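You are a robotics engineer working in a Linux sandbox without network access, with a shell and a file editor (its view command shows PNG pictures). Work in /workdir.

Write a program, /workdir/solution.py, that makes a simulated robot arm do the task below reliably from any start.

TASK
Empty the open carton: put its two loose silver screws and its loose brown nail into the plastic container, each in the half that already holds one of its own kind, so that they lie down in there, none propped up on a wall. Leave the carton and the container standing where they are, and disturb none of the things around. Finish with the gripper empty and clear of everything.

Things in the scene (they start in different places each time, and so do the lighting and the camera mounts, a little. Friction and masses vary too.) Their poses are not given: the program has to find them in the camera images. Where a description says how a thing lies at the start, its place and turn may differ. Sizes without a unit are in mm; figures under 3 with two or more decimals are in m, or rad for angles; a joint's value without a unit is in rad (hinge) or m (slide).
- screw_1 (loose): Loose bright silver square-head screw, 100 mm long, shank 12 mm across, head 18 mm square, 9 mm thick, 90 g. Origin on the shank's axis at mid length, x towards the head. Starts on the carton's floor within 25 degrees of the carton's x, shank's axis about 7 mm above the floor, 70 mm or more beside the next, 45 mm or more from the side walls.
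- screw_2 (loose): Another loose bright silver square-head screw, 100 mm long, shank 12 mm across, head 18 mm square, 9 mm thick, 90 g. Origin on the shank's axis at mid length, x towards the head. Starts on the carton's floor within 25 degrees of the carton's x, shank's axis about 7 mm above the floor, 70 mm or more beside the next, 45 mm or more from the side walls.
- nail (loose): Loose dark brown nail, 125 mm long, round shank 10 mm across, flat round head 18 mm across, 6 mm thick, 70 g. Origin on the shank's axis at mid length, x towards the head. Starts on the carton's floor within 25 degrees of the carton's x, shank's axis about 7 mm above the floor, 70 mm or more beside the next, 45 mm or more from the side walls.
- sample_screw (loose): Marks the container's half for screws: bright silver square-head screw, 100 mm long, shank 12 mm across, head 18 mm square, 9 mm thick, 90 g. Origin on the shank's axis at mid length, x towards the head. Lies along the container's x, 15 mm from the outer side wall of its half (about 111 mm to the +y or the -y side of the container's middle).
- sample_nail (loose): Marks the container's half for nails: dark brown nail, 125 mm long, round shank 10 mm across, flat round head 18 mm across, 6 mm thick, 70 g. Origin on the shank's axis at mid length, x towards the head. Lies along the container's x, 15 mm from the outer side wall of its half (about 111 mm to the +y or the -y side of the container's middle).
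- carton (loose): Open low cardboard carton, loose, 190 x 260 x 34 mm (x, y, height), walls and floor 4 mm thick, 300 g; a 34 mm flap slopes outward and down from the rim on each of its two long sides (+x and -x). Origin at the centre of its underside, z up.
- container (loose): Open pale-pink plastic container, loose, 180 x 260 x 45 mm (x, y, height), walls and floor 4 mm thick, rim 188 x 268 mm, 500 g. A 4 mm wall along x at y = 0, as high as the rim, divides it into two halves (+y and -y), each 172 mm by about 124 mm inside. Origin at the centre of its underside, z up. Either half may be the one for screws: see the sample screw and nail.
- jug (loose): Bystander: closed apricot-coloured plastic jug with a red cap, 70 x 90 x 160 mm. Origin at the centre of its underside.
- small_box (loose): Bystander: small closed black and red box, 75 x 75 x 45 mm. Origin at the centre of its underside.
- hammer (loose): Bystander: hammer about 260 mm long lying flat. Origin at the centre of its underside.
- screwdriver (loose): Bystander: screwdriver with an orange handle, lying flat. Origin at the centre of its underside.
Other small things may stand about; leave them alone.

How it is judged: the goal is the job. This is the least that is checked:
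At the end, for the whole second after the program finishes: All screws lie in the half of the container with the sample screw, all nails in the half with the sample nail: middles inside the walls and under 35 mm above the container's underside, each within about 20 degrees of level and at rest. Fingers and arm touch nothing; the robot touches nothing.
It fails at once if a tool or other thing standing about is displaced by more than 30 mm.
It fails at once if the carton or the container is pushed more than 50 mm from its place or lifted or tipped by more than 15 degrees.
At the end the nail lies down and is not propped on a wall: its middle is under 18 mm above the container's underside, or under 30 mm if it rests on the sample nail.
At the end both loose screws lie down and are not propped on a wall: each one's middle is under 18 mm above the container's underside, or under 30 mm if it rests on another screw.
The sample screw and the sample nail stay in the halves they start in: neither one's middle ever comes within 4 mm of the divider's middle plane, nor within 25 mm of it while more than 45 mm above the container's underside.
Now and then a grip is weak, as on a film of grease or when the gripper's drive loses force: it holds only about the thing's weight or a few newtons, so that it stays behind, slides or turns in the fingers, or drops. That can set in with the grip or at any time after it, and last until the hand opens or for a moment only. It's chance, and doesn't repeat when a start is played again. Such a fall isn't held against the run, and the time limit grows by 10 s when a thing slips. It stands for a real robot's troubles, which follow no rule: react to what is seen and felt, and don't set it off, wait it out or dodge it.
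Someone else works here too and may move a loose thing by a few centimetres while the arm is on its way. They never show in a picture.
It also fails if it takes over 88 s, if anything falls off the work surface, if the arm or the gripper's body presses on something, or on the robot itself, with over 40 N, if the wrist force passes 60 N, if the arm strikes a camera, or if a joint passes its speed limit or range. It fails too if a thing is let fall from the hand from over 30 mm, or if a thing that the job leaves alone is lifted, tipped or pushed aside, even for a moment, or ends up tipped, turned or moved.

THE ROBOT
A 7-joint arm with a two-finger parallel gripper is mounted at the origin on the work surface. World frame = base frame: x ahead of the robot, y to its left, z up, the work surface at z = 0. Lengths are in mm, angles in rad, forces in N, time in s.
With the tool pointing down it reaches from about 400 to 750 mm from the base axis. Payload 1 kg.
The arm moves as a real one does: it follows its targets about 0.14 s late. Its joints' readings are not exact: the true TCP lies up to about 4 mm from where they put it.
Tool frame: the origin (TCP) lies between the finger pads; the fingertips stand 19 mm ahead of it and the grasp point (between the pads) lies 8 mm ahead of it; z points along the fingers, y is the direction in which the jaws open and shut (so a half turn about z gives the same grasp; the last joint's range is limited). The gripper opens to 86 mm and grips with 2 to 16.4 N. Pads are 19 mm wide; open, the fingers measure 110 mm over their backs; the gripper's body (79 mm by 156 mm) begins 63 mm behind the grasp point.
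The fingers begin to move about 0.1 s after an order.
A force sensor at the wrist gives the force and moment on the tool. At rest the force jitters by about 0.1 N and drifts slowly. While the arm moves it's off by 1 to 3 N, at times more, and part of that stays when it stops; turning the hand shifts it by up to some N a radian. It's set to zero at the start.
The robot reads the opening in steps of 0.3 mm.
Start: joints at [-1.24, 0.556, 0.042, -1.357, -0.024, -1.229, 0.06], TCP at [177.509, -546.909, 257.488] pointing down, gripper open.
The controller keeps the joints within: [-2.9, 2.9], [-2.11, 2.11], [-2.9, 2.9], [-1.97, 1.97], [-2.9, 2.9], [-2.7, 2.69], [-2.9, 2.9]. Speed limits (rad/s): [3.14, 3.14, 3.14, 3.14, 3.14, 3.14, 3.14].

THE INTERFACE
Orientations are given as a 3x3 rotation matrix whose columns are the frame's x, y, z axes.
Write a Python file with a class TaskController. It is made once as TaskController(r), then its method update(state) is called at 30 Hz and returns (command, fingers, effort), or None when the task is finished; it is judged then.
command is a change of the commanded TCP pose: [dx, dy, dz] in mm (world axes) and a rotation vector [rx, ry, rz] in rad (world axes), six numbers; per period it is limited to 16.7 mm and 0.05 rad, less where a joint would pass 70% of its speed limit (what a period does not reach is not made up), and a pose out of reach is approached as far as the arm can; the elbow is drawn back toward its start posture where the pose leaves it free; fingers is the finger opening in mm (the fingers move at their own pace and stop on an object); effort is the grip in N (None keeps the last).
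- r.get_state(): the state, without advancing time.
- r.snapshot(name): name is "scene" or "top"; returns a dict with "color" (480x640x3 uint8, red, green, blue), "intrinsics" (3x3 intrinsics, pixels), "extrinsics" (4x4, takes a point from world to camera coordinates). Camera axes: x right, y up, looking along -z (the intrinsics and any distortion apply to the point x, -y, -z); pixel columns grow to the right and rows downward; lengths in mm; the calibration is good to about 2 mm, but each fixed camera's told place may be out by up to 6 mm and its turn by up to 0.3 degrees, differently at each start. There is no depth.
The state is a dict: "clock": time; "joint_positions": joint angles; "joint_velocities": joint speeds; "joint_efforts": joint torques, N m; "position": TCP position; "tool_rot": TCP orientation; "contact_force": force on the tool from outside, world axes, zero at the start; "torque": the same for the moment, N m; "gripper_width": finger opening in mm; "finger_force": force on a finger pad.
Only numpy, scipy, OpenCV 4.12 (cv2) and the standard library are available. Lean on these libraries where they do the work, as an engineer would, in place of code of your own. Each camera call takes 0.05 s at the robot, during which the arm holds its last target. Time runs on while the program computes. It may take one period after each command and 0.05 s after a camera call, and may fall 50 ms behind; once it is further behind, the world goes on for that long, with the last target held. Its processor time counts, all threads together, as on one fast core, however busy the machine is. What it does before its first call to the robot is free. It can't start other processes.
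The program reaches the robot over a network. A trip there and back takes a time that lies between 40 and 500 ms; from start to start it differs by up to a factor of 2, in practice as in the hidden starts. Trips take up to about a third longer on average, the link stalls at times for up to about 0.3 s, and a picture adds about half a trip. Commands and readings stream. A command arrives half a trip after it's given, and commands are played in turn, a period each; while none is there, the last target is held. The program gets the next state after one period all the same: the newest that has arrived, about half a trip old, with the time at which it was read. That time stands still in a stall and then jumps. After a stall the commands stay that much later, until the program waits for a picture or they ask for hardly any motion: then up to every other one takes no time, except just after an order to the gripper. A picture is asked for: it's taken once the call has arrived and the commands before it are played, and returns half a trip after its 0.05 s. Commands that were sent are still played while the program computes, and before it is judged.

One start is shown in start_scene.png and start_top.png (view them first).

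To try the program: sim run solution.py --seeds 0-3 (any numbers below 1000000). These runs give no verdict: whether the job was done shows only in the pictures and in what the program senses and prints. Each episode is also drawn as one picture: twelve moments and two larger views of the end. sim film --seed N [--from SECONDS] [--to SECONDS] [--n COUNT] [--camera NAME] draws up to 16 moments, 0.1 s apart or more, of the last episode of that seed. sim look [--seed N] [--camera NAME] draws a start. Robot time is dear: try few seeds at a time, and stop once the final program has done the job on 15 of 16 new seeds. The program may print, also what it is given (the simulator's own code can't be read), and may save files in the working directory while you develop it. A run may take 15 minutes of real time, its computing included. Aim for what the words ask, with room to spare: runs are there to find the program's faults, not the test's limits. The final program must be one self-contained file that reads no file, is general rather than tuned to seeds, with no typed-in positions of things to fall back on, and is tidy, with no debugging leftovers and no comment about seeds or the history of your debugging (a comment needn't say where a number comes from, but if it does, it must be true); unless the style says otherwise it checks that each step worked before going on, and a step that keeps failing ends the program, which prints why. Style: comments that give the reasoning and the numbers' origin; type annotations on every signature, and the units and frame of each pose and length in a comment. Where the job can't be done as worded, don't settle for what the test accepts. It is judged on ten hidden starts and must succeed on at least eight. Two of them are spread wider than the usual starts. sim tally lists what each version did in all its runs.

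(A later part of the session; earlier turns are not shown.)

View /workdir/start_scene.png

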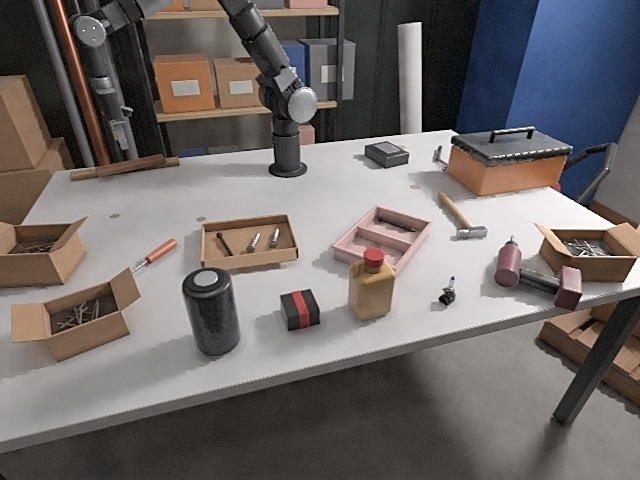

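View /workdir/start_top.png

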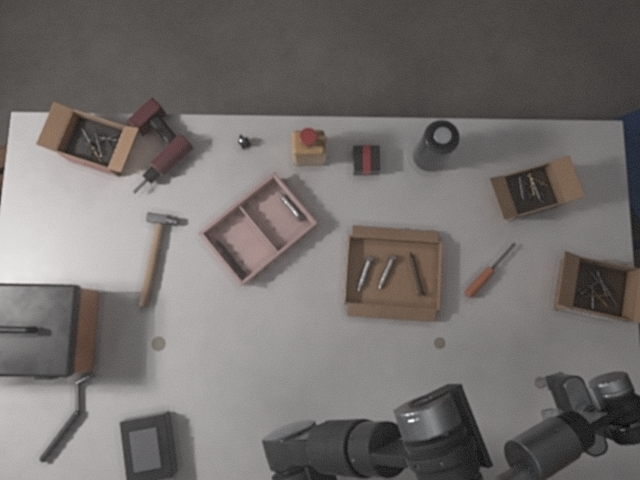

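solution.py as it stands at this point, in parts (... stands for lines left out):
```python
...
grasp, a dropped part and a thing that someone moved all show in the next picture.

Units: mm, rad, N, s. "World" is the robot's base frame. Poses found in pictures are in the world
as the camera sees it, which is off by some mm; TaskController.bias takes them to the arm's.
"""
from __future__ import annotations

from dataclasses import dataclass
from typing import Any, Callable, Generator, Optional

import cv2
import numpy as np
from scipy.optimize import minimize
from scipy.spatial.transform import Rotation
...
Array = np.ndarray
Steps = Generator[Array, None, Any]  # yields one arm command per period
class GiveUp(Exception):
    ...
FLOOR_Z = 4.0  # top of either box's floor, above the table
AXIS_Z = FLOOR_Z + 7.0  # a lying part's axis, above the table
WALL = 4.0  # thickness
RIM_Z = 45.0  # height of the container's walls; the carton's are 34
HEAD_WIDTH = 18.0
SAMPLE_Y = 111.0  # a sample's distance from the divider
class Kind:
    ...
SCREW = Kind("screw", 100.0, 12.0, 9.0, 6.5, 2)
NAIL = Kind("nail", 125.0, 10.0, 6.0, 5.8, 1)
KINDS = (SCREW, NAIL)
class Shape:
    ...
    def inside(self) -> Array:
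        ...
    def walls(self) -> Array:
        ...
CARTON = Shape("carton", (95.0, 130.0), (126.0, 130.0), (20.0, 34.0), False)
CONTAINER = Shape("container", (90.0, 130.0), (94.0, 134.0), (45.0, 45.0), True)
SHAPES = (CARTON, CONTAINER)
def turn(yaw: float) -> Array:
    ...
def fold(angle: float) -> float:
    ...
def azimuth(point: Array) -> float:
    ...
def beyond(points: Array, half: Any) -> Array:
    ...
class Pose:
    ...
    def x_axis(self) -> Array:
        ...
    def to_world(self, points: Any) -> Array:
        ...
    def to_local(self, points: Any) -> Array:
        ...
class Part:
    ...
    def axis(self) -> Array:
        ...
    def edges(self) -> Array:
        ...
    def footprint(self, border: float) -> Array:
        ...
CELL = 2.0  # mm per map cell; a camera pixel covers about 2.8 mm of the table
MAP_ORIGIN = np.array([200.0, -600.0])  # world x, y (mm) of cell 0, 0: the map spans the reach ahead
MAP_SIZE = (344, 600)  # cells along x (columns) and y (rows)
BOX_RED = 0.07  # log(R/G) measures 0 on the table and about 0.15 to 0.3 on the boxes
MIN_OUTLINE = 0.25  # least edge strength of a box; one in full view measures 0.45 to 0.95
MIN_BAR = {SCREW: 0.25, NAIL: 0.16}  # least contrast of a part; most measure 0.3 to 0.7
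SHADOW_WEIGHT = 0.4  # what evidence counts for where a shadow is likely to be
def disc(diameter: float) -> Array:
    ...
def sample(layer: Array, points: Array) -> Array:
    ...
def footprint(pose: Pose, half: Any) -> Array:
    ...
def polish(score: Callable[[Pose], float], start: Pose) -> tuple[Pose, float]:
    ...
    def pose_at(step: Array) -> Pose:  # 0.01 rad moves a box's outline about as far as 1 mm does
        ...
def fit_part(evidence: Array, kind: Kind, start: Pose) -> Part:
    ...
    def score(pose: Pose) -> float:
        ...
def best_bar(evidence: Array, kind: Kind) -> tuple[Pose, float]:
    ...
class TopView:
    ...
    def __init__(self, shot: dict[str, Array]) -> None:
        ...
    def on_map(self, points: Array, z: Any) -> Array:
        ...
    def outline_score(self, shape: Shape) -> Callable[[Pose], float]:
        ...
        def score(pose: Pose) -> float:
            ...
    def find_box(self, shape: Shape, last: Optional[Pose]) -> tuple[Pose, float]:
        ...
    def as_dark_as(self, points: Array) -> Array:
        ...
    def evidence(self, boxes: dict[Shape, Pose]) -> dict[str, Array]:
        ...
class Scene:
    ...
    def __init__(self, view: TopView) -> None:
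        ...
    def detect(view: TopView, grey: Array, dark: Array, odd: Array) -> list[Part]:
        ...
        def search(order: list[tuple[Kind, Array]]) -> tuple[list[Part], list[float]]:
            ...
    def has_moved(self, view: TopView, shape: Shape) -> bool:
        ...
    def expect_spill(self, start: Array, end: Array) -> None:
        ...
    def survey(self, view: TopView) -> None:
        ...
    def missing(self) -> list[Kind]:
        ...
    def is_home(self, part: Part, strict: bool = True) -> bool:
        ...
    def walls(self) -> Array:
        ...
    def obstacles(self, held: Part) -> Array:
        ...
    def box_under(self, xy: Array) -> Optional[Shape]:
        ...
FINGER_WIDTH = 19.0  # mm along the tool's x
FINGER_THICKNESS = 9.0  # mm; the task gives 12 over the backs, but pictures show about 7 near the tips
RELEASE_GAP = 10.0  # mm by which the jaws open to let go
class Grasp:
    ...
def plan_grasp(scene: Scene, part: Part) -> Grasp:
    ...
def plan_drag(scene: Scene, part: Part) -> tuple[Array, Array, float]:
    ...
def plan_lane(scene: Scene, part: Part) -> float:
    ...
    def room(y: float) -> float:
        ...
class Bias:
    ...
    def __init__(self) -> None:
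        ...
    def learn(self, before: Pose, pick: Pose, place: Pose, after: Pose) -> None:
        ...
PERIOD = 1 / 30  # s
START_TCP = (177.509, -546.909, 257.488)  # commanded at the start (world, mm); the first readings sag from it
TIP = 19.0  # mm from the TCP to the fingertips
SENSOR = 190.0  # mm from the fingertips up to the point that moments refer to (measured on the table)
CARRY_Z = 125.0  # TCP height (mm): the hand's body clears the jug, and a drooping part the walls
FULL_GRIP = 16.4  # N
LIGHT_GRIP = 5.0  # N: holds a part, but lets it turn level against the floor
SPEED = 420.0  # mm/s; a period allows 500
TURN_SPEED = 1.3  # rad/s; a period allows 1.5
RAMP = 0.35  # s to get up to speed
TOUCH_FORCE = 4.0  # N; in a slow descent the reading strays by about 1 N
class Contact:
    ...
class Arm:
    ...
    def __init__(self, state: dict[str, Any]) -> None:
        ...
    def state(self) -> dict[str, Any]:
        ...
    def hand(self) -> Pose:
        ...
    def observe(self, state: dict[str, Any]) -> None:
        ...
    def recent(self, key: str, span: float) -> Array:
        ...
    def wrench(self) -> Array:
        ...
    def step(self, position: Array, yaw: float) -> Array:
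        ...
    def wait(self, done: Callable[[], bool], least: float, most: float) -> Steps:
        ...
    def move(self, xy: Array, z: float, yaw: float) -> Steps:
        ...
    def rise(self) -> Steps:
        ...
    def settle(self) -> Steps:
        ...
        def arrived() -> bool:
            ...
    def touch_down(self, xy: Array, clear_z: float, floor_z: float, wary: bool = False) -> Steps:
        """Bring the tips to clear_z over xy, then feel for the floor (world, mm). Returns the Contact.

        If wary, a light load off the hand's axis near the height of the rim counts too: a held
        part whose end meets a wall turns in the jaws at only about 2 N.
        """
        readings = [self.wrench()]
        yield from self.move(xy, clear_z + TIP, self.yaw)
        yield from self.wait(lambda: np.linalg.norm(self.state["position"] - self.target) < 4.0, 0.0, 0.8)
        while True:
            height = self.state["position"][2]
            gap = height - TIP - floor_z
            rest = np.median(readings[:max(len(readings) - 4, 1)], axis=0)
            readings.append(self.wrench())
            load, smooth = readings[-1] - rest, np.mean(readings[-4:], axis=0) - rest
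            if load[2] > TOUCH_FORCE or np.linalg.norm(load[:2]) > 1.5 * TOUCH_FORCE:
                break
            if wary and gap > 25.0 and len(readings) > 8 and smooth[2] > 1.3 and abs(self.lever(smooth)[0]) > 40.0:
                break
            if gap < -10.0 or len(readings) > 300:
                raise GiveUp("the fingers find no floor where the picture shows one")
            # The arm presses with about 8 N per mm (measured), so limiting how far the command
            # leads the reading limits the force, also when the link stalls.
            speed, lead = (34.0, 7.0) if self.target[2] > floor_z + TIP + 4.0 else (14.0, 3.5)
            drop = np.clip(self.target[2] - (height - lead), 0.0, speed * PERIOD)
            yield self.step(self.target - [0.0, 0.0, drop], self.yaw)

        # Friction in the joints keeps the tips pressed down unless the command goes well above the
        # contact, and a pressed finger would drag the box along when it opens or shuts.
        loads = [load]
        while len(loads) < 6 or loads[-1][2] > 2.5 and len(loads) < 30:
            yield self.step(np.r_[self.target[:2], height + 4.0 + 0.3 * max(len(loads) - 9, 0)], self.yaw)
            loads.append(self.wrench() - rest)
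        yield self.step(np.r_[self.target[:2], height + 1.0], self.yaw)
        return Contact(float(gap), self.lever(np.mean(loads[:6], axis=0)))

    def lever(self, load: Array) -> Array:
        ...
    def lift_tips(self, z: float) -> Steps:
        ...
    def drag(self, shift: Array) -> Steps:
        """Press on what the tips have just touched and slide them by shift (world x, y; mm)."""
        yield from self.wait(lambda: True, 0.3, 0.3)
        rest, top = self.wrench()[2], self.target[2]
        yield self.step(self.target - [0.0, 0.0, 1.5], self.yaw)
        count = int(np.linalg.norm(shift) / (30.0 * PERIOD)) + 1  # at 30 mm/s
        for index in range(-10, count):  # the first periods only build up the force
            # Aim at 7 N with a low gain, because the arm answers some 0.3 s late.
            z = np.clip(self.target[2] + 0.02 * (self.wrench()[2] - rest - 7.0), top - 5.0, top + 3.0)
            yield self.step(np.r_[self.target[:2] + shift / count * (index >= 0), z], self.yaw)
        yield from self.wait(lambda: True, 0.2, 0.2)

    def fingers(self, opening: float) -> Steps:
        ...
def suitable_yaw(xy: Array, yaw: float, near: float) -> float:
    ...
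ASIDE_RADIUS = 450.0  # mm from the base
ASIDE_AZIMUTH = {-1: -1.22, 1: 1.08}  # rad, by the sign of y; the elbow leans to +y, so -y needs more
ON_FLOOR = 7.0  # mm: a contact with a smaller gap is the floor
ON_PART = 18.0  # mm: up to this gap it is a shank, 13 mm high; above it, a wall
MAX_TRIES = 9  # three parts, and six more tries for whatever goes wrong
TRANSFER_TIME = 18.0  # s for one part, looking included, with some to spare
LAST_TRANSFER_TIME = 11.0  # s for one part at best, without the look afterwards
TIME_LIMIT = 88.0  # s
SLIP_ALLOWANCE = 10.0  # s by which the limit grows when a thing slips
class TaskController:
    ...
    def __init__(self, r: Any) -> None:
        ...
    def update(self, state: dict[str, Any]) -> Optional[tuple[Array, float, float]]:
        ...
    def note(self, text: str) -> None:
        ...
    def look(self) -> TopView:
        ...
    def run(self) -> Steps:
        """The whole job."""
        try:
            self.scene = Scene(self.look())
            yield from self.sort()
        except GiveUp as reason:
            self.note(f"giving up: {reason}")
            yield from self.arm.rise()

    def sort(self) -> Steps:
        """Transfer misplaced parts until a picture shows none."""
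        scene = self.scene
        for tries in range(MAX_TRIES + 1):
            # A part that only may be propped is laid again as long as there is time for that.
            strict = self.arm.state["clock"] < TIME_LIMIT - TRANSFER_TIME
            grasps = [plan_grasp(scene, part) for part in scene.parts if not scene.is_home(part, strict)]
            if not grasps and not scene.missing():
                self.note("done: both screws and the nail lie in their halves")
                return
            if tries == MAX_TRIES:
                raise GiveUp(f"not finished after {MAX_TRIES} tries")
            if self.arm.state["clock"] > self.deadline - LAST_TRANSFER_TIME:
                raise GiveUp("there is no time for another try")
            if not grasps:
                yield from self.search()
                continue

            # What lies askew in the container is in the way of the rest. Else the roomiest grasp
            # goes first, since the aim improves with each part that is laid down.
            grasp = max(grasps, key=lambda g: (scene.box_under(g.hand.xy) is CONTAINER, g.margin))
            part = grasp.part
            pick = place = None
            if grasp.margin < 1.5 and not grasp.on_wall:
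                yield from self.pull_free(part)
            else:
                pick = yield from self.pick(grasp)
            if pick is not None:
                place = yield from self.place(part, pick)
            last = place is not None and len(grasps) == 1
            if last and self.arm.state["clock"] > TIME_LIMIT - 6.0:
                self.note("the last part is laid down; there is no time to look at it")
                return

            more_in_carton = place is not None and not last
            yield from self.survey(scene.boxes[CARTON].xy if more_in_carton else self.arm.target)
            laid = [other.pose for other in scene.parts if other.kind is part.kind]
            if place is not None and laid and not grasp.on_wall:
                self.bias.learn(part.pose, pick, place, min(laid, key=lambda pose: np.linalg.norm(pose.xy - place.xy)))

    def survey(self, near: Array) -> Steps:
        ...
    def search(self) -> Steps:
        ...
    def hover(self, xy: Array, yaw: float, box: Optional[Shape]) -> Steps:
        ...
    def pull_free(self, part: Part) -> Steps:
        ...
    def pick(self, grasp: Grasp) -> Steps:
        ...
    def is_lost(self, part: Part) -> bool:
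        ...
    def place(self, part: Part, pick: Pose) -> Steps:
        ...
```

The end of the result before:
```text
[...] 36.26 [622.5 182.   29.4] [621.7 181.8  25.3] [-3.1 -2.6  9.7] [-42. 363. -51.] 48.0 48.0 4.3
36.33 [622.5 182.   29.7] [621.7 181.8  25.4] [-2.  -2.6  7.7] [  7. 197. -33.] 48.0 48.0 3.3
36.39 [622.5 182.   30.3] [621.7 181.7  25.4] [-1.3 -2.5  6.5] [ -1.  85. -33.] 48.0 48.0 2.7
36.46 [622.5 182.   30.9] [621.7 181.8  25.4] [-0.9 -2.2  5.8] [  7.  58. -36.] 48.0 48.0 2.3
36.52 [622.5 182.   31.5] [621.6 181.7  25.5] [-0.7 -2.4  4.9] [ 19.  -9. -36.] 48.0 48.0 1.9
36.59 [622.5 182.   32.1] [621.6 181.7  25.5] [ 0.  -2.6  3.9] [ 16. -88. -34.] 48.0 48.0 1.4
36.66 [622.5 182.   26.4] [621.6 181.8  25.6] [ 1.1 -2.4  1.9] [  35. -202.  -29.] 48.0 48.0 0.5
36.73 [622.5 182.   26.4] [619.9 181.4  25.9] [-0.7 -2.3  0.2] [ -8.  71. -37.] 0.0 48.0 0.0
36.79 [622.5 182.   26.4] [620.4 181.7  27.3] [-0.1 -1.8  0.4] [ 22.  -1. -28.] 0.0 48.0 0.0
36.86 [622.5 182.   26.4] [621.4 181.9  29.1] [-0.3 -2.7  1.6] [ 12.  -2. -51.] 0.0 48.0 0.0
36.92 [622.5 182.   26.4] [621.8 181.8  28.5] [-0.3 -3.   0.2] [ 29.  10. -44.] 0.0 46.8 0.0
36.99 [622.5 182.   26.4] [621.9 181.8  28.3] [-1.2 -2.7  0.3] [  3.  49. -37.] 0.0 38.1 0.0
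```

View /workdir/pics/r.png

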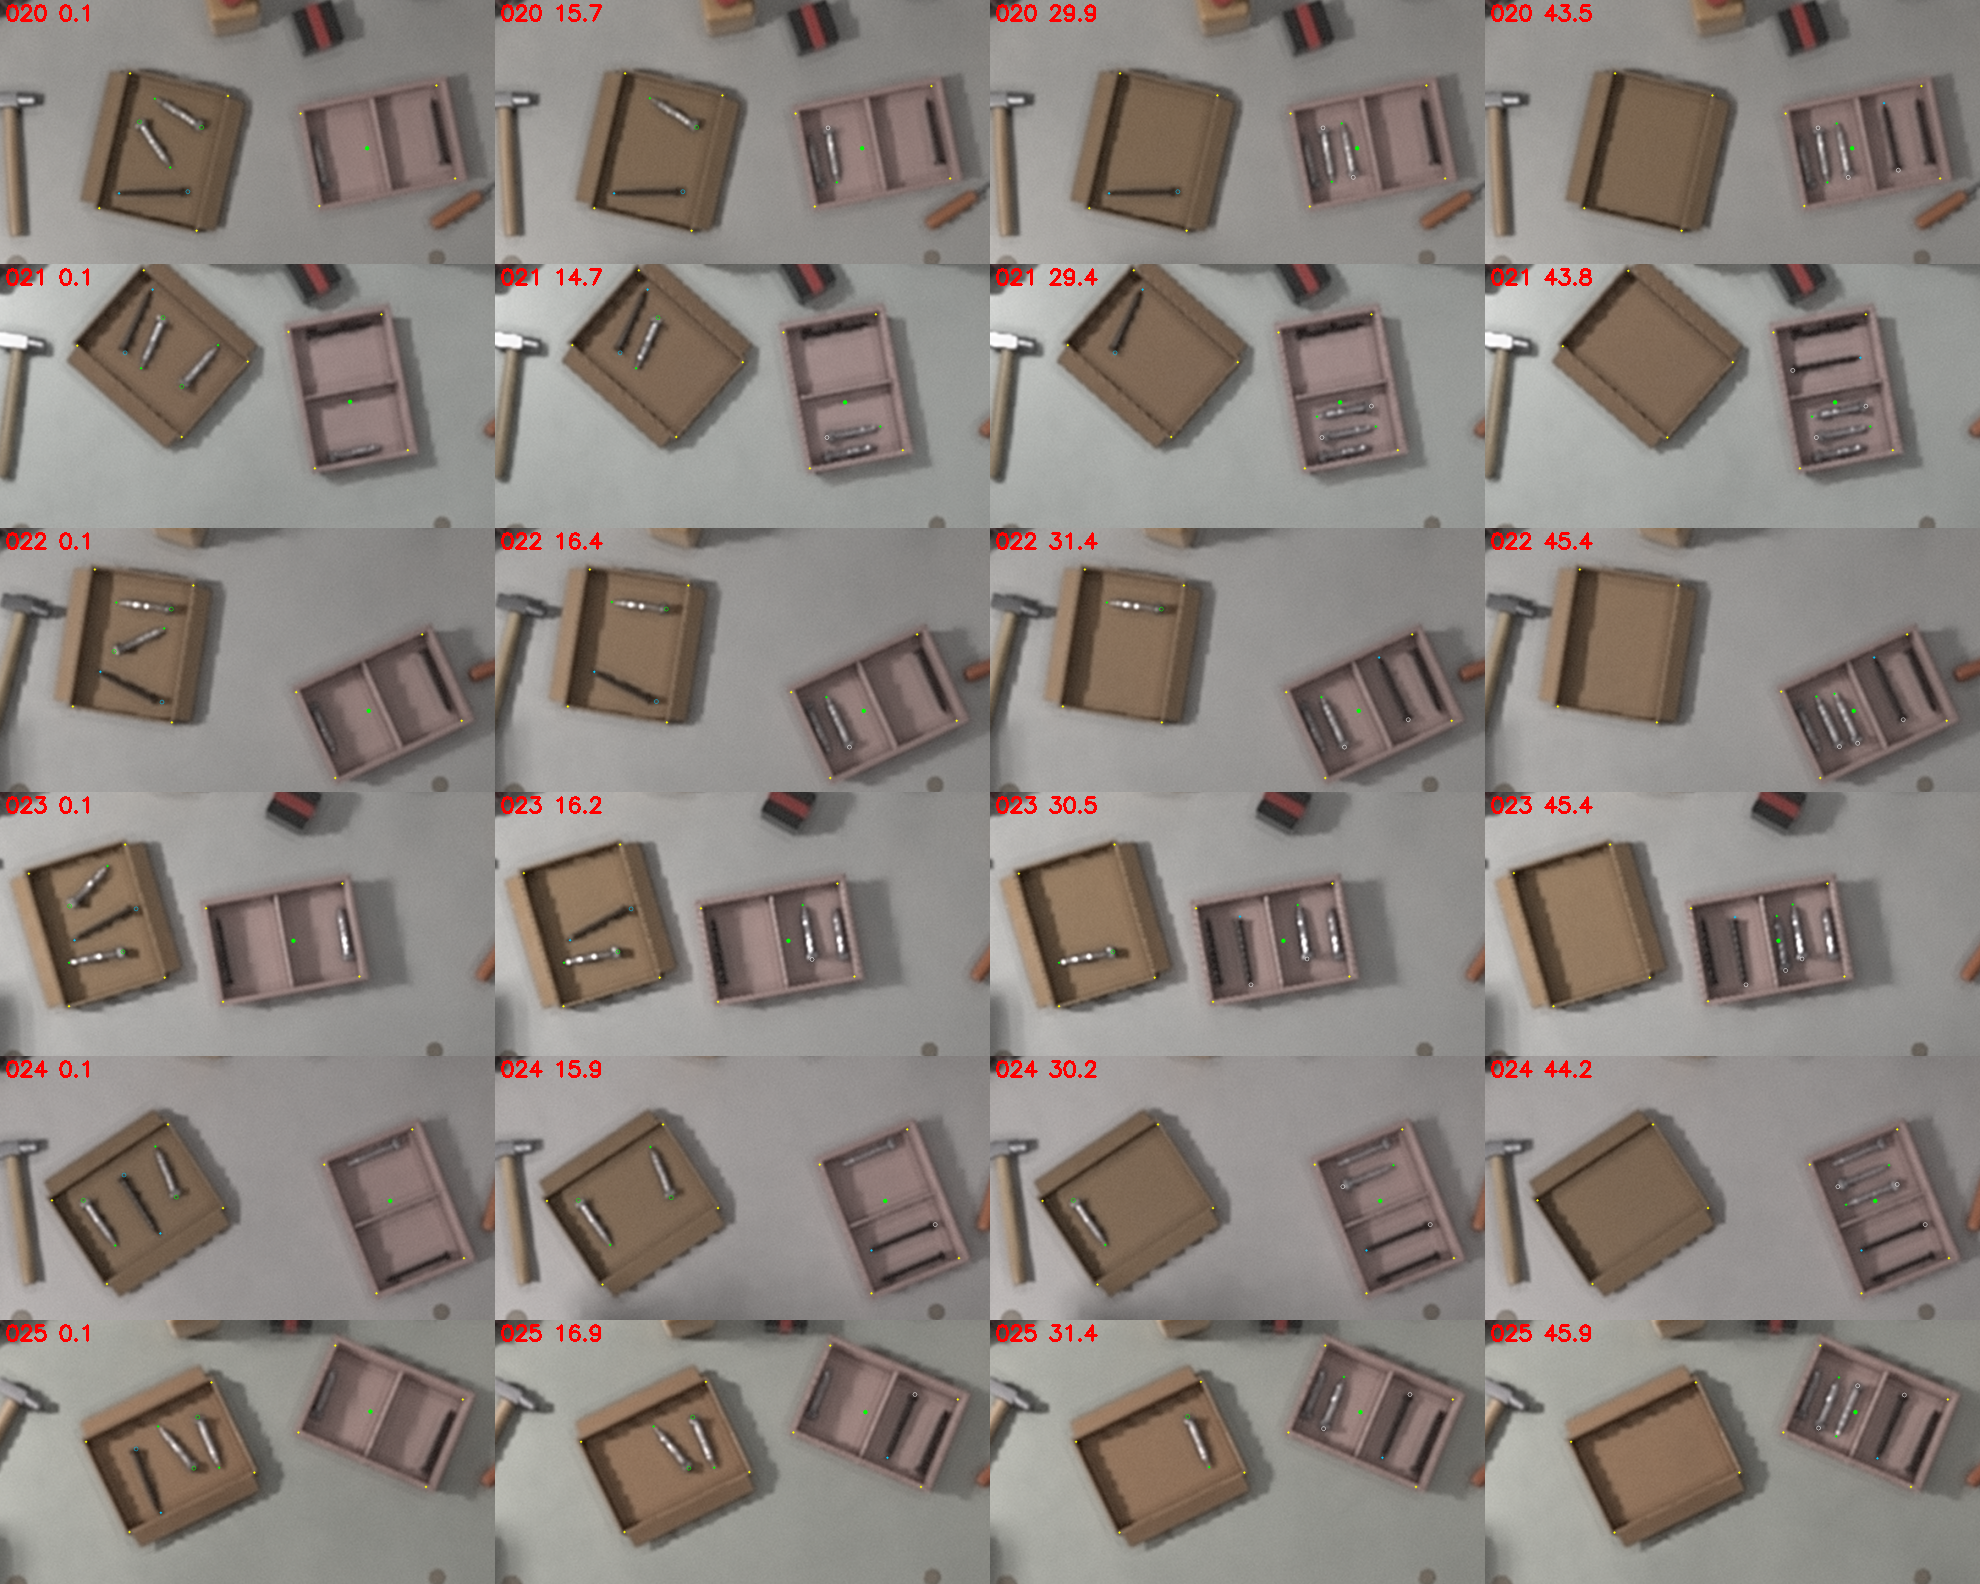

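```bash
cd /workdir; python3 - <<'E'
exec(open('ed.py').read())
rep("loads[-1][2] > 2.5 and len(loads) < 30","(loads[-1][2] > 3.5 and len(loads) < 30)")
rep("""        yield self.step(np.r_[self.target[:2], height + 1.0], self.yaw)
""","""        yield self.step(np.r_[self.target[:2], height], self.yaw)  # the same friction now keeps them just clear
""")
rep("yield self.step(self.target - [0.0, 0.0, 1.5], self.yaw)","yield self.step(self.target - [0.0, 0.0, 1.0], self.yaw)")
rep("""            self.scene = Scene(self.look())
            yield""","""            self.scene = self.read_start()
            yield""")
rep('''    def sort(self)''','''    def read_start(self) -> Scene:
        """Find everything from the start pose, where the arm hides nothing; noise may spoil one picture."""
        for _ in range(2):
            with suppress(GiveUp):
                return Scene(self.look())
        return Scene(self.look())

    def sort(self)''')
rep("from dataclasses","from contextlib import suppress\nfrom dataclasses")
save()
E
cat solution.py; awk 'length>120{print FILENAME": "FNR": "length}' solution.py
```

```text
"""Sort two screws and a nail from a carton into the halves of a divided container.

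The arm steps aside, the top camera finds both boxes and the parts, one misplaced part is
carried over, and so on until a picture shows all of them lying where they belong. A missed
grasp, a dropped part and a thing that someone moved all show in the next picture.

Units: mm, rad, N, s. "World" is the robot's base frame. Poses found in pictures are in the world
as the camera sees it, which is off by some mm; TaskController.bias takes them to the arm's.
"""
from __future__ import annotations

from contextlib import suppress
from dataclasses import dataclass
from typing import Any, Callable, Generator, Optional

import cv2
import numpy as np
from scipy.optimize import minimize
from scipy.spatial.transform import Rotation

cv2.setNumThreads(1)  # all threads count as processor time, so more of them gain nothing

Array = np.ndarray
Steps = Generator[Array, None, Any]  # yields one arm command per period


class GiveUp(Exception):
    """The job cannot go on; the message says why."""


# ---------------------------------------------------------------- the things (mm, from the task)
FLOOR_Z = 4.0  # top of either box's floor, above the table
AXIS_Z = FLOOR_Z + 7.0  # a lying part's axis, above the table
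WALL = 4.0  # thickness
RIM_Z = 45.0  # height of the container's walls; the carton's are 34
HEAD_WIDTH = 18.0
SAMPLE_Y = 111.0  # a sample's distance from the divider


@dataclass(frozen=True)
class Kind:
    """A kind of part; lengths in mm."""

    name: str
    length: float
    shank: float  # diameter
    head: float  # thickness
    balance: float  # centre of mass, from mid length towards the head (worked out from the volumes)
    loose: int  # how many start in the carton


SCREW = Kind("screw", 100.0, 12.0, 9.0, 6.5, 2)
NAIL = Kind("nail", 125.0, 10.0, 6.0, 5.8, 1)
KINDS = (SCREW, NAIL)


@dataclass(frozen=True)
class Shape:
    """A box; half sizes (x, y) in its own frame and heights above the table, in mm."""

    name: str
    base: tuple[float, float]  # outside of the walls
    outline: tuple[float, float]  # widest extent: the flaps' edges or the rim
    outline_z: tuple[float, float]  # height of that on the x sides and on the y sides
    divided: bool

    @property
    def inside(self) -> Array:
        """Half sizes of the floor (mm)."""
        return np.array(self.base) - WALL

    def walls(self) -> Array:
        """Points (own frame, mm) that cover the walls, flaps, rim and divider."""
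        axes = [np.r_[-half, np.arange(-half + 1, half, 3.0), -inner, inner, -WALL / 2, WALL / 2, half]
                for half, inner in zip(self.outline, self.inside)]
        points = np.dstack(np.meshgrid(*axes)).reshape(-1, 2)
        on_divider = self.divided & (np.abs(points[:, 1]) <= WALL / 2)
        return points[np.any(np.abs(points) >= self.inside, axis=1) | on_divider]


# The flaps' reach is fitted to pictures; the height of their edges follows from their 34 mm length.
CARTON = Shape("carton", (95.0, 130.0), (126.0, 130.0), (20.0, 34.0), False)
CONTAINER = Shape("container", (90.0, 130.0), (94.0, 134.0), (45.0, 45.0), True)
SHAPES = (CARTON, CONTAINER)


def turn(yaw: float) -> Array:
    """2x2 rotation by yaw (rad)."""
    c, s = np.cos(yaw), np.sin(yaw)
    return np.array([[c, -s], [s, c]])


def fold(angle: float) -> float:
    """The angle (rad) brought within a quarter turn of zero by half turns."""
    return (angle + np.pi / 2) % np.pi - np.pi / 2


def azimuth(point: Array) -> float:
    """Direction (rad) of a world point, seen from the robot's base."""
    return float(np.arctan2(point[1], point[0]))


def beyond(points: Array, half: Any) -> Array:
    """Distance (mm) of points from a centred rectangle with these half sizes; negative inside."""
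    excess = np.abs(points) - half
    return np.linalg.norm(np.maximum(excess, 0), axis=-1) + np.minimum(excess.max(axis=-1), 0)


@dataclass(frozen=True, eq=False)
class Pose:
    """A frame on the table: origin (world, mm) and yaw (rad)."""

    xy: Array
    yaw: float

    @property
    def x_axis(self) -> Array:
        """Unit vector along x, in the world."""
        return turn(self.yaw)[:, 0]

    def to_world(self, points: Any) -> Array:
        """Points (mm) from this frame to the world."""
        return np.asarray(points) @ turn(self.yaw).T + self.xy

    def to_local(self, points: Any) -> Array:
        """Points (mm) from the world to this frame."""
        return (np.asarray(points) - self.xy) @ turn(self.yaw)


@dataclass(frozen=True, eq=False)
class Part:
    """A screw or nail; the pose is at mid length, with x towards the head."""

    kind: Kind
    pose: Pose

    def axis(self) -> Array:
        """Points from tip to head (world, mm)."""
        return self.pose.to_world(np.outer(np.linspace(-0.5, 0.5, 26), [self.kind.length, 0.0]))

    def edges(self) -> Array:
        """Points (world, mm) down the middle and along both sides of the shank."""
        side = turn(self.pose.yaw)[:, 1] * self.kind.shank / 2
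        return np.vstack([self.axis() - side, self.axis(), self.axis() + side])

    def footprint(self, border: float) -> Array:
        """Map layer that is 1 on the shank and a border (mm) around it."""
        return footprint(self.pose, (self.kind.length / 2 + border, self.kind.shank / 2 + border))


# ---------------------------------------------------------------- vision
CELL = 2.0  # mm per map cell; a camera pixel covers about 2.8 mm of the table
MAP_ORIGIN = np.array([200.0, -600.0])  # world x, y (mm) of cell 0, 0: the map spans the reach ahead
MAP_SIZE = (344, 600)  # cells along x (columns) and y (rows)
BOX_RED = 0.07  # log(R/G) measures 0 on the table and about 0.15 to 0.3 on the boxes
MIN_OUTLINE = 0.25  # least edge strength of a box; one in full view measures 0.45 to 0.95
MIN_BAR = {SCREW: 0.25, NAIL: 0.16}  # least contrast of a part; most measure 0.3 to 0.7
SHADOW_WEIGHT = 0.4  # what evidence counts for where a shadow is likely to be


def disc(diameter: float) -> Array:
    """A round structuring element; diameter in mm."""
    cells = int(diameter / CELL) | 1
    return cv2.getStructuringElement(cv2.MORPH_ELLIPSE, (cells, cells))


def sample(layer: Array, points: Array) -> Array:
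    """A map layer's values at world points (..., 2; mm)."""
    cells = ((points - MAP_ORIGIN) / CELL).astype(np.float32).reshape(len(points), -1, 2)
    return cv2.remap(layer, cells, None, cv2.INTER_LINEAR).reshape(points.shape[:-1])


def footprint(pose: Pose, half: Any) -> Array:
    """Map layer that is 1 in a rectangle with these half sizes (mm) about the pose, else 0."""
    corners = pose.to_world(np.array([[1, 1], [1, -1], [-1, -1], [-1, 1]]) * half)
    layer = np.zeros(MAP_SIZE[::-1], np.float32)
    return cv2.fillConvexPoly(layer, np.round((corners - MAP_ORIGIN) / CELL).astype(np.int32), 1.0)


def polish(score: Callable[[Pose], float], start: Pose) -> tuple[Pose, float]:
    """The pose near start with the best score, and that score."""

    def pose_at(step: Array) -> Pose:  # 0.01 rad moves a box's outline about as far as 1 mm does
        return Pose(start.xy + step[:2], start.yaw + 0.01 * step[2])

    options = {"initial_simplex": np.vstack([np.zeros(3), 4 * np.eye(3)]), "xatol": 0.3, "fatol": 1.0}
    best = minimize(lambda step: -score(pose_at(step)), np.zeros(3), method="Nelder-Mead", options=options)
    return pose_at(best.x), -float(best.fun)


def fit_part(evidence: Array, kind: Kind, start: Pose) -> Part:
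    """Match a part's silhouette to the evidence near start, with the head at either end."""
    half = kind.length / 2
    grid = np.dstack(np.meshgrid(np.arange(-half - 12, half + 13, CELL), np.arange(-16.0, 17.0, CELL)))
    x, y = grid[..., 0], grid[..., 1]
    # The shank comes to a point over about the last 15 mm, judged from pictures.
    radius = np.where(x > half - kind.head, HEAD_WIDTH / 2, np.interp(x + half, [0, 15], [2, kind.shank / 2]))
    shape = np.clip((radius - np.abs(y)) / CELL + 0.5, 0, 1) * (np.abs(x) <= half)
    template = cv2.GaussianBlur(shape, (0, 0), 1.2)
    template -= template.mean(axis=0)  # across the part only: a wall's shadow at its end must not repel it

    def score(pose: Pose) -> float:
        return float(np.sum(template * sample(evidence, pose.to_world(grid))))

    fits = []
    for yaw in (start.yaw, start.yaw + np.pi):
        slid = [Pose(start.to_world([shift, 0.0]), yaw) for shift in np.arange(-24.0, 25.0, 3.0)]
        fits.append(polish(score, max(slid, key=score)))
    return Part(kind, max(fits, key=lambda fit: fit[1])[0])


def best_bar(evidence: Array, kind: Kind) -> tuple[Pose, float]:
    """Where the evidence best shows a bar of the part's size, and the bar's contrast."""
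    best = Pose(MAP_ORIGIN, 0.0), 0.0
    layer = cv2.GaussianBlur(evidence, (0, 0), 1.3)
    # The middle of a bar lies on a crest of the evidence.
    crest = (layer > MIN_BAR[kind]) & (layer >= 0.85 * cv2.dilate(layer, disc(6.0)))
    rows, columns = np.nonzero(crest[::2, ::2])
    if len(rows) == 0:
        return best
    places = MAP_ORIGIN + np.c_[columns, rows] * 2 * CELL
    past = kind.length / 2 + np.array([18.0, 28.0])
    along = np.r_[np.linspace(-0.45, 0.45, 12) * kind.length, -past, past]
    lines = np.dstack(np.meshgrid(along, [-14.0, 0.0, 14.0]))
    for yaw in np.radians(np.arange(0, 180, 6)):
        left, middle, right = np.moveaxis(sample(layer, places[:, None, None] + lines @ turn(yaw).T), 1, 0)
        ridge = middle - (left + right) / 2
        # The weakest third counts extra, so that a short blob is no part. Nor is a line that runs
        # on beyond either end, like the shadow of a wall.
        thirds = ridge[:, :12].reshape(-1, 3, 4).mean(axis=2)
        overrun = np.maximum(ridge[:, 12:].reshape(-1, 2, 2).mean(axis=2).max(axis=1), 0)
        contrast = (thirds.mean(axis=1) + thirds.min(axis=1)) / 2 - 0.7 * overrun
        if contrast.max() > best[1]:
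            best = Pose(places[contrast.argmax()], yaw), float(contrast.max())
    return best


class TopView:
    """One picture of the top camera, redrawn as a map of the plane of the parts' axes."""

    def __init__(self, shot: dict[str, Array]) -> None:
        self.eye = np.linalg.inv(shot["extrinsics"])[:3, 3]  # the camera's place (world, mm)
        project = shot["intrinsics"] @ np.diag([1.0, -1.0, -1.0]) @ shot["extrinsics"][:3]
        plane = np.array([[CELL, 0, MAP_ORIGIN[0]], [0, CELL, MAP_ORIGIN[1]], [0, 0, AXIS_Z], [0, 0, 1]])
        rgb = cv2.warpPerspective(shot["color"].astype(np.float32), project @ plane, MAP_SIZE,
                                  flags=cv2.INTER_LINEAR | cv2.WARP_INVERSE_MAP,
                                  borderMode=cv2.BORDER_REPLICATE)
        # Ratios of channels hardly change in shadow. Most of the map is grey table, so their
        # medians give the colour of the light.
        r, g, b = cv2.split(np.log(cv2.GaussianBlur(rgb, (0, 0), 0.7) + 4.0))
        self.light, self.red, yellow = (v - np.median(v[::4, ::4]) for v in (g, r - g, g - b))
        tint = np.clip(self.red / (2 * BOX_RED), 0, 1)
        brown = cv2.GaussianBlur(yellow - 0.6 * self.red, (0, 0), 1.5) > 0  # the pink has no yellow in it
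        self.material = {CARTON: tint * brown, CONTAINER: tint * ~brown}

    def on_map(self, points: Array, z: Any) -> Array:
        """Where world points (mm) at height z (mm) show on the map."""
        scale = (self.eye[2] - AXIS_Z) / (self.eye[2] - np.asarray(z))
        return self.eye[:2] + (points - self.eye[:2]) * scale[..., None]

    def outline_score(self, shape: Shape) -> Callable[[Pose], float]:
        """A function that gives the edge strength along the box's outline for any pose of it."""
        run = np.linspace(-0.9, 0.9, 24)[:, None]
        normals = np.repeat([[1.0, 0.0], [-1.0, 0.0], [0.0, 1.0], [0.0, -1.0]], len(run), axis=0)
        along = np.tile(run, (4, 1)) * np.abs(normals[:, ::-1]) * shape.base
        heights = np.abs(normals) @ shape.outline_z
        layer = cv2.GaussianBlur(self.material[shape], (0, 0), 1.2)
        # Colour bleeds some mm into shadows. Sharper is the step in brightness from the top of a
        # wall down into the box.
        brink, uphill = along * 0.9 + normals * shape.inside, normals
        if shape.divided:
            faces = normals[:, 0] == 0
            brink = np.vstack([brink, along[faces] * 0.9 + normals[faces] * WALL / 2])
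            uphill = np.vstack([uphill, -normals[faces]])

        def score(pose: Pose) -> float:
            out = normals @ turn(pose.yaw).T
            top = self.on_map(pose.to_world(along + normals * shape.outline), heights)
            foot = self.on_map(pose.to_world(along + normals * shape.base), 0.0)
            # On the side towards the camera a wall's foot shows beyond its rim.
            edge = np.where(np.sum((foot - top) * out, axis=1, keepdims=True) > 0, foot, top)
            values = sample(layer, edge + np.array([-6.0, -3.0, 3.0, 6.0])[:, None, None] * out)
            across = np.array([-2.5, 2.5])[:, None, None] * uphill
            low, high = sample(self.light, self.on_map(pose.to_world(brink + across), shape.outline_z[1]))
            return float(values[:2].mean() - values[2:].mean() + 0.5 * np.tanh((high - low) / 0.25).mean())

        return score

    def find_box(self, shape: Shape, last: Optional[Pose]) -> tuple[Pose, float]:
        """The box's pose and edge strength; the search is of the whole map, or around the last pose."""
        step = 4  # map cells per cell of this search
        coarse = cv2.resize(self.material[shape], None, fx=1 / step, fy=1 / step, interpolation=cv2.INTER_AREA)
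        offsets = np.dstack(np.meshgrid(np.arange(-26, 27), np.arange(-26, 27))) * step * CELL
        places = MAP_ORIGIN + (np.dstack(np.meshgrid(*map(np.arange, coarse.shape[::-1]))) * step + 1.5) * CELL
        allowed = True if last is None else np.linalg.norm(places - last.xy, axis=2) < 90.0
        yaws = np.radians(np.arange(0, 180, 5)) if last is None else last.yaw + np.radians(np.arange(-25, 26, 5))
        found = []
        for yaw in yaws:
            # The box's colour should stop at the outline. The inside counts little: the arm may hide it.
            outside = beyond(offsets @ turn(yaw), shape.outline)
            kernel = np.interp(outside, [-20, -12, -3, 3, 12, 20], [0.1, 1, 1, -1, -1, 0]).astype(np.float32)
            match = cv2.filter2D(coarse, -1, kernel, borderType=cv2.BORDER_CONSTANT) * allowed
            peak = np.unravel_index(match.argmax(), match.shape)
            found.append((match[peak], Pose(places[peak], yaw)))
        found.sort(key=lambda entry: -entry[0])
        starts = [pose for _, pose in found[:3]]
        # With its flaps the carton is nearly square; only the fine fit tells x from y.
        starts.append(Pose(starts[0].xy, starts[0].yaw + np.pi / 2) if last is None else last)
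        score = self.outline_score(shape)
< truncated lines 310-688 >
...   speed, lead = (34.0, 7.0) if self.target[2] > floor_z + TIP + 4.0 else (14.0, 3.5)
            drop = np.clip(self.target[2] - (height - lead), 0.0, speed * PERIOD)
            yield self.step(self.target - [0.0, 0.0, drop], self.yaw)

        # Friction in the joints keeps the tips pressed down unless the command goes well above the
        # contact, and a pressed finger would drag the box along when it opens or shuts.
        loads = [load]
        while len(loads) < 6 or (loads[-1][2] > 3.5 and len(loads) < 30):
            yield self.step(np.r_[self.target[:2], height + 4.0 + 0.3 * max(len(loads) - 9, 0)], self.yaw)
            loads.append(self.wrench() - rest)
        yield self.step(np.r_[self.target[:2], height], self.yaw)  # the same friction now keeps them just clear
        return Contact(float(gap), self.lever(np.mean(loads[:6], axis=0)))

    def lever(self, load: Array) -> Array:
        """Where at the level of the tips an upward load (as from wrench) acts, in the hand's Pose (mm)."""
        force, moment = load[:3], load[3:]
        offset = np.array([-moment[1] - SENSOR * force[0], moment[0] - SENSOR * force[1]]) / max(force[2], 1.0)
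        return offset @ turn(self.yaw)

    def lift_tips(self, z: float) -> Steps:
        """Raise the tips a little, to z (mm), and wait for that, so that a sidestep drags nothing."""
        yield from self.move(self.target[:2], z + TIP, self.yaw)
        yield from self.wait(lambda: self.state["position"][2] > z + TIP - 3.0, 0.0, 0.8)

    def drag(self, shift: Array) -> Steps:
        """Press on what the tips have just touched and slide them by shift (world x, y; mm)."""
        yield from self.wait(lambda: True, 0.3, 0.3)
        rest, top = self.wrench()[2], self.target[2]
        yield self.step(self.target - [0.0, 0.0, 1.0], self.yaw)
        count = int(np.linalg.norm(shift) / (30.0 * PERIOD)) + 1  # at 30 mm/s
        for index in range(-10, count):  # the first periods only build up the force
            # Aim at 7 N with a low gain, because the arm answers some 0.3 s late.
            z = np.clip(self.target[2] + 0.02 * (self.wrench()[2] - rest - 7.0), top - 5.0, top + 3.0)
            yield self.step(np.r_[self.target[:2] + shift / count * (index >= 0), z], self.yaw)
        yield from self.wait(lambda: True, 0.2, 0.2)

    def fingers(self, opening: float) -> Steps:
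        """Order an opening (mm) and wait until the fingers have stopped."""
        self.opening = opening
        before = self.state["gripper_width"]
        # The order and the reading each take half a trip, and the fingers 0.1 s to start.
        yield from self.wait(lambda: abs(self.state["gripper_width"] - before) > 1.0, 0.0, 0.9)
        yield from self.wait(lambda: np.ptp(self.recent("gripper_width", 0.12)) < 0.4, 0.1, 1.0)


def suitable_yaw(xy: Array, yaw: float, near: float) -> float:
    """The yaw (rad), give or take half turns, nearest to near that suits the last joint over xy (world, mm)."""
    yaw = near + fold(yaw - near)
    # The last joint is at about azimuth - yaw and has 2.9 rad either way; the elbow's swing takes some.
    return yaw if abs(yaw - azimuth(xy)) < 2.0 else azimuth(xy) + fold(yaw - azimuth(xy))


# ---------------------------------------------------------------- the job
ASIDE_RADIUS = 450.0  # mm from the base
ASIDE_AZIMUTH = {-1: -1.22, 1: 1.08}  # rad, by the sign of y; the elbow leans to +y, so -y needs more
ON_FLOOR = 7.0  # mm: a contact with a smaller gap is the floor
ON_PART = 18.0  # mm: up to this gap it is a shank, 13 mm high; above it, a wall
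MAX_TRIES = 9  # three parts, and six more tries for whatever goes wrong
TRANSFER_TIME = 18.0  # s for one part, looking included, with some to spare
LAST_TRANSFER_TIME = 11.0  # s for one part at best, without the look afterwards
TIME_LIMIT = 88.0  # s
SLIP_ALLOWANCE = 10.0  # s by which the limit grows when a thing slips


class TaskController:
    """Runs the job as one generator of arm commands."""

    def __init__(self, r: Any) -> None:
        self.robot = r
        self.arm = Arm(r.get_state())
        self.bias = Bias()
        self.deadline = TIME_LIMIT  # s on the robot's clock
        self.scene: Scene
        self.steps = self.run()

    def update(self, state: dict[str, Any]) -> Optional[tuple[Array, float, float]]:
        """One period: the command, the finger opening (mm) and the grip (N), or None at the end."""
        self.arm.observe(state)
        command = next(self.steps, None)
        return None if command is None else (command, self.arm.opening, self.arm.effort)

    def note(self, text: str) -> None:
        """Print a line of the log."""
        print(f"[{self.arm.state['clock']:5.1f} s] {text}")

    def look(self) -> TopView:
        """Take a picture from above."""
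        return TopView(self.robot.snapshot("top"))

    def run(self) -> Steps:
        """The whole job."""
        try:
            self.scene = self.read_start()
            yield from self.sort()
        except GiveUp as reason:
            self.note(f"giving up: {reason}")
            yield from self.arm.rise()

    def read_start(self) -> Scene:
        """Find everything from the start pose, where the arm hides nothing; noise may spoil one picture."""
        for _ in range(2):
            with suppress(GiveUp):
                return Scene(self.look())
        return Scene(self.look())

    def sort(self) -> Steps:
        """Transfer misplaced parts until a picture shows none."""
        scene = self.scene
        for tries in range(MAX_TRIES + 1):
            # A part that only may be propped is laid again as long as there is time for that.
            strict = self.arm.state["clock"] < TIME_LIMIT - TRANSFER_TIME
            grasps = [plan_grasp(scene, part) for part in scene.parts if not scene.is_home(part, strict)]
            if not grasps and not scene.missing():
                self.note("done: both screws and the nail lie in their halves")
                return
            if tries == MAX_TRIES:
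                raise GiveUp(f"not finished after {MAX_TRIES} tries")
            if self.arm.state["clock"] > self.deadline - LAST_TRANSFER_TIME:
                raise GiveUp("there is no time for another try")
            if not grasps:
                yield from self.search()
                continue

            # What lies askew in the container is in the way of the rest. Else the roomiest grasp
            # goes first, since the aim improves with each part that is laid down.
            grasp = max(grasps, key=lambda g: (scene.box_under(g.hand.xy) is CONTAINER, g.margin))
            part = grasp.part
            pick = place = None
            if grasp.margin < 1.5 and not grasp.on_wall:
                yield from self.pull_free(part)
            else:
                pick = yield from self.pick(grasp)
            if pick is not None:
                place = yield from self.place(part, pick)
            last = place is not None and len(grasps) == 1
            if last and self.arm.state["clock"] > TIME_LIMIT - 6.0:
                self.note("the last part is laid down; there is no time to look at it")
                return

            more_in_carton = place is not None and not last
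            yield from self.survey(scene.boxes[CARTON].xy if more_in_carton else self.arm.target)
            laid = [other.pose for other in scene.parts if other.kind is part.kind]
            if place is not None and laid and not grasp.on_wall:
                self.bias.learn(part.pose, pick, place, min(laid, key=lambda pose: np.linalg.norm(pose.xy - place.xy)))

    def survey(self, near: Array) -> Steps:
        """Clear the top camera's view, on the side of a world point (mm), and find everything anew."""
        arm, angle = self.arm, ASIDE_AZIMUTH[1 if near[1] > 0 else -1]
        xy = turn(angle) @ [ASIDE_RADIUS, 0.0]
        yield from arm.move(xy, CARRY_Z, angle + np.clip(arm.yaw - angle, -1.6, 1.6))
        yield from arm.wait(lambda: np.linalg.norm(arm.state["position"][:2] - xy) < 50.0, 0.0, 0.6)
        self.scene.survey(self.look())

    def search(self) -> Steps:
        """Look once more for a part that is not to be seen, with the arm and its shadow on the other side."""
        if self.arm.state["clock"] < TIME_LIMIT - TRANSFER_TIME:
            yield from self.survey(-self.arm.target)
        if self.scene.missing() and all(self.scene.is_home(part) for part in self.scene.parts):
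            raise GiveUp(f"nothing is seen out of place, but a {self.scene.missing()[0].name} is not to be seen")

    def hover(self, xy: Array, yaw: float, box: Optional[Shape]) -> Steps:
        """Come to rest over a world point (mm). Returns whether the box there is still in its place."""
        yield from self.arm.move(xy, CARRY_Z, yaw)
        view = self.look()
        if box is not None and self.scene.has_moved(view, box):
            self.note(f"the {box.name} was moved")
            return False
        if not (yield from self.arm.settle()):
            yield from self.arm.move(xy, CARRY_Z, yaw)
            yield from self.arm.settle()
        return True

    def pull_free(self, part: Part) -> Steps:
        """Press on a part that lies too near a wall or another part, and pull it clear."""
        arm = self.arm
        self.note(f"no room for the fingers beside the {part.kind.name}; pulling it clear")
        spot, away, distance = plan_drag(self.scene, part)
        box, xy = self.scene.box_under(spot), spot + self.bias.xy
        arm.opening = 0.0
        # The jaws go along the part: the fingers' backs flare higher up, their sides do not.
        if not (yield from self.hover(xy, suitable_yaw(xy, azimuth(away), arm.yaw), box)):
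            return
        floor_z, clear_z = FLOOR_Z if box else 0.0, RIM_Z + 7.0
        # The round nail rolls out from under the tips after some mm, so it gets a second stroke.
        strokes = 2 if part.kind is NAIL else 1
        for _ in range(4):
            gap = (yield from arm.touch_down(xy, clear_z, floor_z)).gap
            if ON_FLOOR < gap < ON_PART:
                yield from arm.drag(away * distance)
                strokes -= 1
            if gap <= ON_FLOOR or strokes == 0:
                break
            xy, clear_z = xy + 3.0 * away, floor_z + gap + 7.0
            yield from arm.lift_tips(clear_z)
        yield from arm.rise()

    def pick(self, grasp: Grasp) -> Steps:
        """Take the part and lift it. Returns the hand's pose at the grip, or None if that failed."""
        arm, kind = self.arm, grasp.part.kind
        box, xy = self.scene.box_under(grasp.hand.xy), grasp.hand.xy + self.bias.xy
        arm.opening, arm.effort = grasp.opening, FULL_GRIP
        if not (yield from self.hover(xy, suitable_yaw(xy, grasp.hand.yaw, (arm.yaw + azimuth(xy)) / 2), box)):
            return None
        floor_z = FLOOR_Z if box else 0.0
        # The quick part of the descent ends 7 mm above the highest thing that can be there.
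        clear_z = (CARTON.outline_z[1] if box is CARTON else RIM_Z) + HEAD_WIDTH * grasp.on_wall + 7.0
        for _ in range(3):
            contact = yield from arm.touch_down(xy, clear_z, floor_z)
            if contact.gap < ON_FLOOR or grasp.on_wall:
                break
            # One finger stands on the part, and has to pass it, or on a wall, and has to leave it.
            self.note(f"a finger met something {contact.gap:.0f} mm above the floor")
            sidestep = 7.0 if contact.gap < ON_PART else -4.0
            xy = xy + turn(arm.yaw) @ [0.0, sidestep * np.sign(contact.lever[1])]
            clear_z = floor_z + contact.gap + 7.0
            yield from arm.lift_tips(clear_z)
        else:
            yield from arm.rise()
            return None

        yield from arm.fingers(0.0)
        hand, width = arm.hand, arm.state["gripper_width"]
        # A shank reads 0.6 mm under its size. Anything else is air, a head, a wall or two things.
        held = abs(width - (kind.shank - 0.6)) < (2.0 if grasp.on_wall else 1.1)
        if not held:
            self.note(f"the jaws closed to {width:.1f} mm, which is no {kind.name}")
            yield from arm.fingers(grasp.opening)
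        yield from arm.rise()
        return hand if held else None

    def is_lost(self, part: Part) -> bool:
        """Whether the jaws have lost the part; if so, the table along the way is searched from now on."""
        if self.arm.state["gripper_width"] > part.kind.shank / 2:
            return False
        self.note(f"the {part.kind.name} slipped out")
        self.deadline = TIME_LIMIT + SLIP_ALLOWANCE
        self.scene.expect_spill(part.pose.xy, self.arm.target[:2])
        return True

    def place(self, part: Part, pick: Pose) -> Steps:
        """Lay the part, gripped at that pose, in its half. Returns the hand's pose at the release, if in order."""
        arm, scene = self.arm, self.scene
        yield from arm.wait(lambda: arm.state["position"][2] > CARRY_Z - 35.0, 0.0, 0.8)
        overhang = pick.to_local(part.pose.xy + self.bias.xy)[0]  # the part's middle along the tool's x (mm)
        for _ in range(3):
            if self.is_lost(part):
                return None
            container = scene.boxes[CONTAINER]
            middle = container.to_world([0.0, plan_lane(scene, part)]) + self.bias.xy
            yaw = suitable_yaw(middle, container.yaw, arm.yaw)
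            xy = middle - overhang * turn(yaw)[:, 0]
            if (yield from self.hover(xy, yaw, CONTAINER)):
                break
            yield from self.survey(arm.target)
        else:
            raise GiveUp("the container does not stay in its place")

        clear_z = RIM_Z + 9.0
        for tries in range(4):
            if self.is_lost(part):
                yield from arm.rise()
                return None
            contact = yield from arm.touch_down(xy, clear_z, FLOOR_Z, wary=tries < 2)
            if contact.gap < ON_FLOOR + 2.0:  # the head may touch a little before the tips
                break
            # An end or a finger is on a wall or another part, or the part has tilted in the jaws
            # and stands on one end. Stepping away from the contact helps in each case.
            self.note(f"the {part.kind.name} or a finger met something {contact.gap:.0f} mm above the floor")
            lengthwise = abs(contact.lever[0]) > abs(contact.lever[1])
            xy = xy - turn(yaw) @ (np.sign(contact.lever) * ([18.0, 0.0] if lengthwise else [0.0, 6.0]))
            clear_z = FLOOR_Z + contact.gap + 7.0
            if contact.gap < RIM_Z - 14.0 or tries > 0:
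                arm.effort = LIGHT_GRIP
            if tries < 3:
                yield from arm.lift_tips(clear_z)

        hand, lost = arm.hand, self.is_lost(part)
        if not lost:
            yield from arm.fingers(part.kind.shank + RELEASE_GAP)
            self.note(f"laid the {part.kind.name} down")
        yield from arm.rise()
        return None if lost else hand
```

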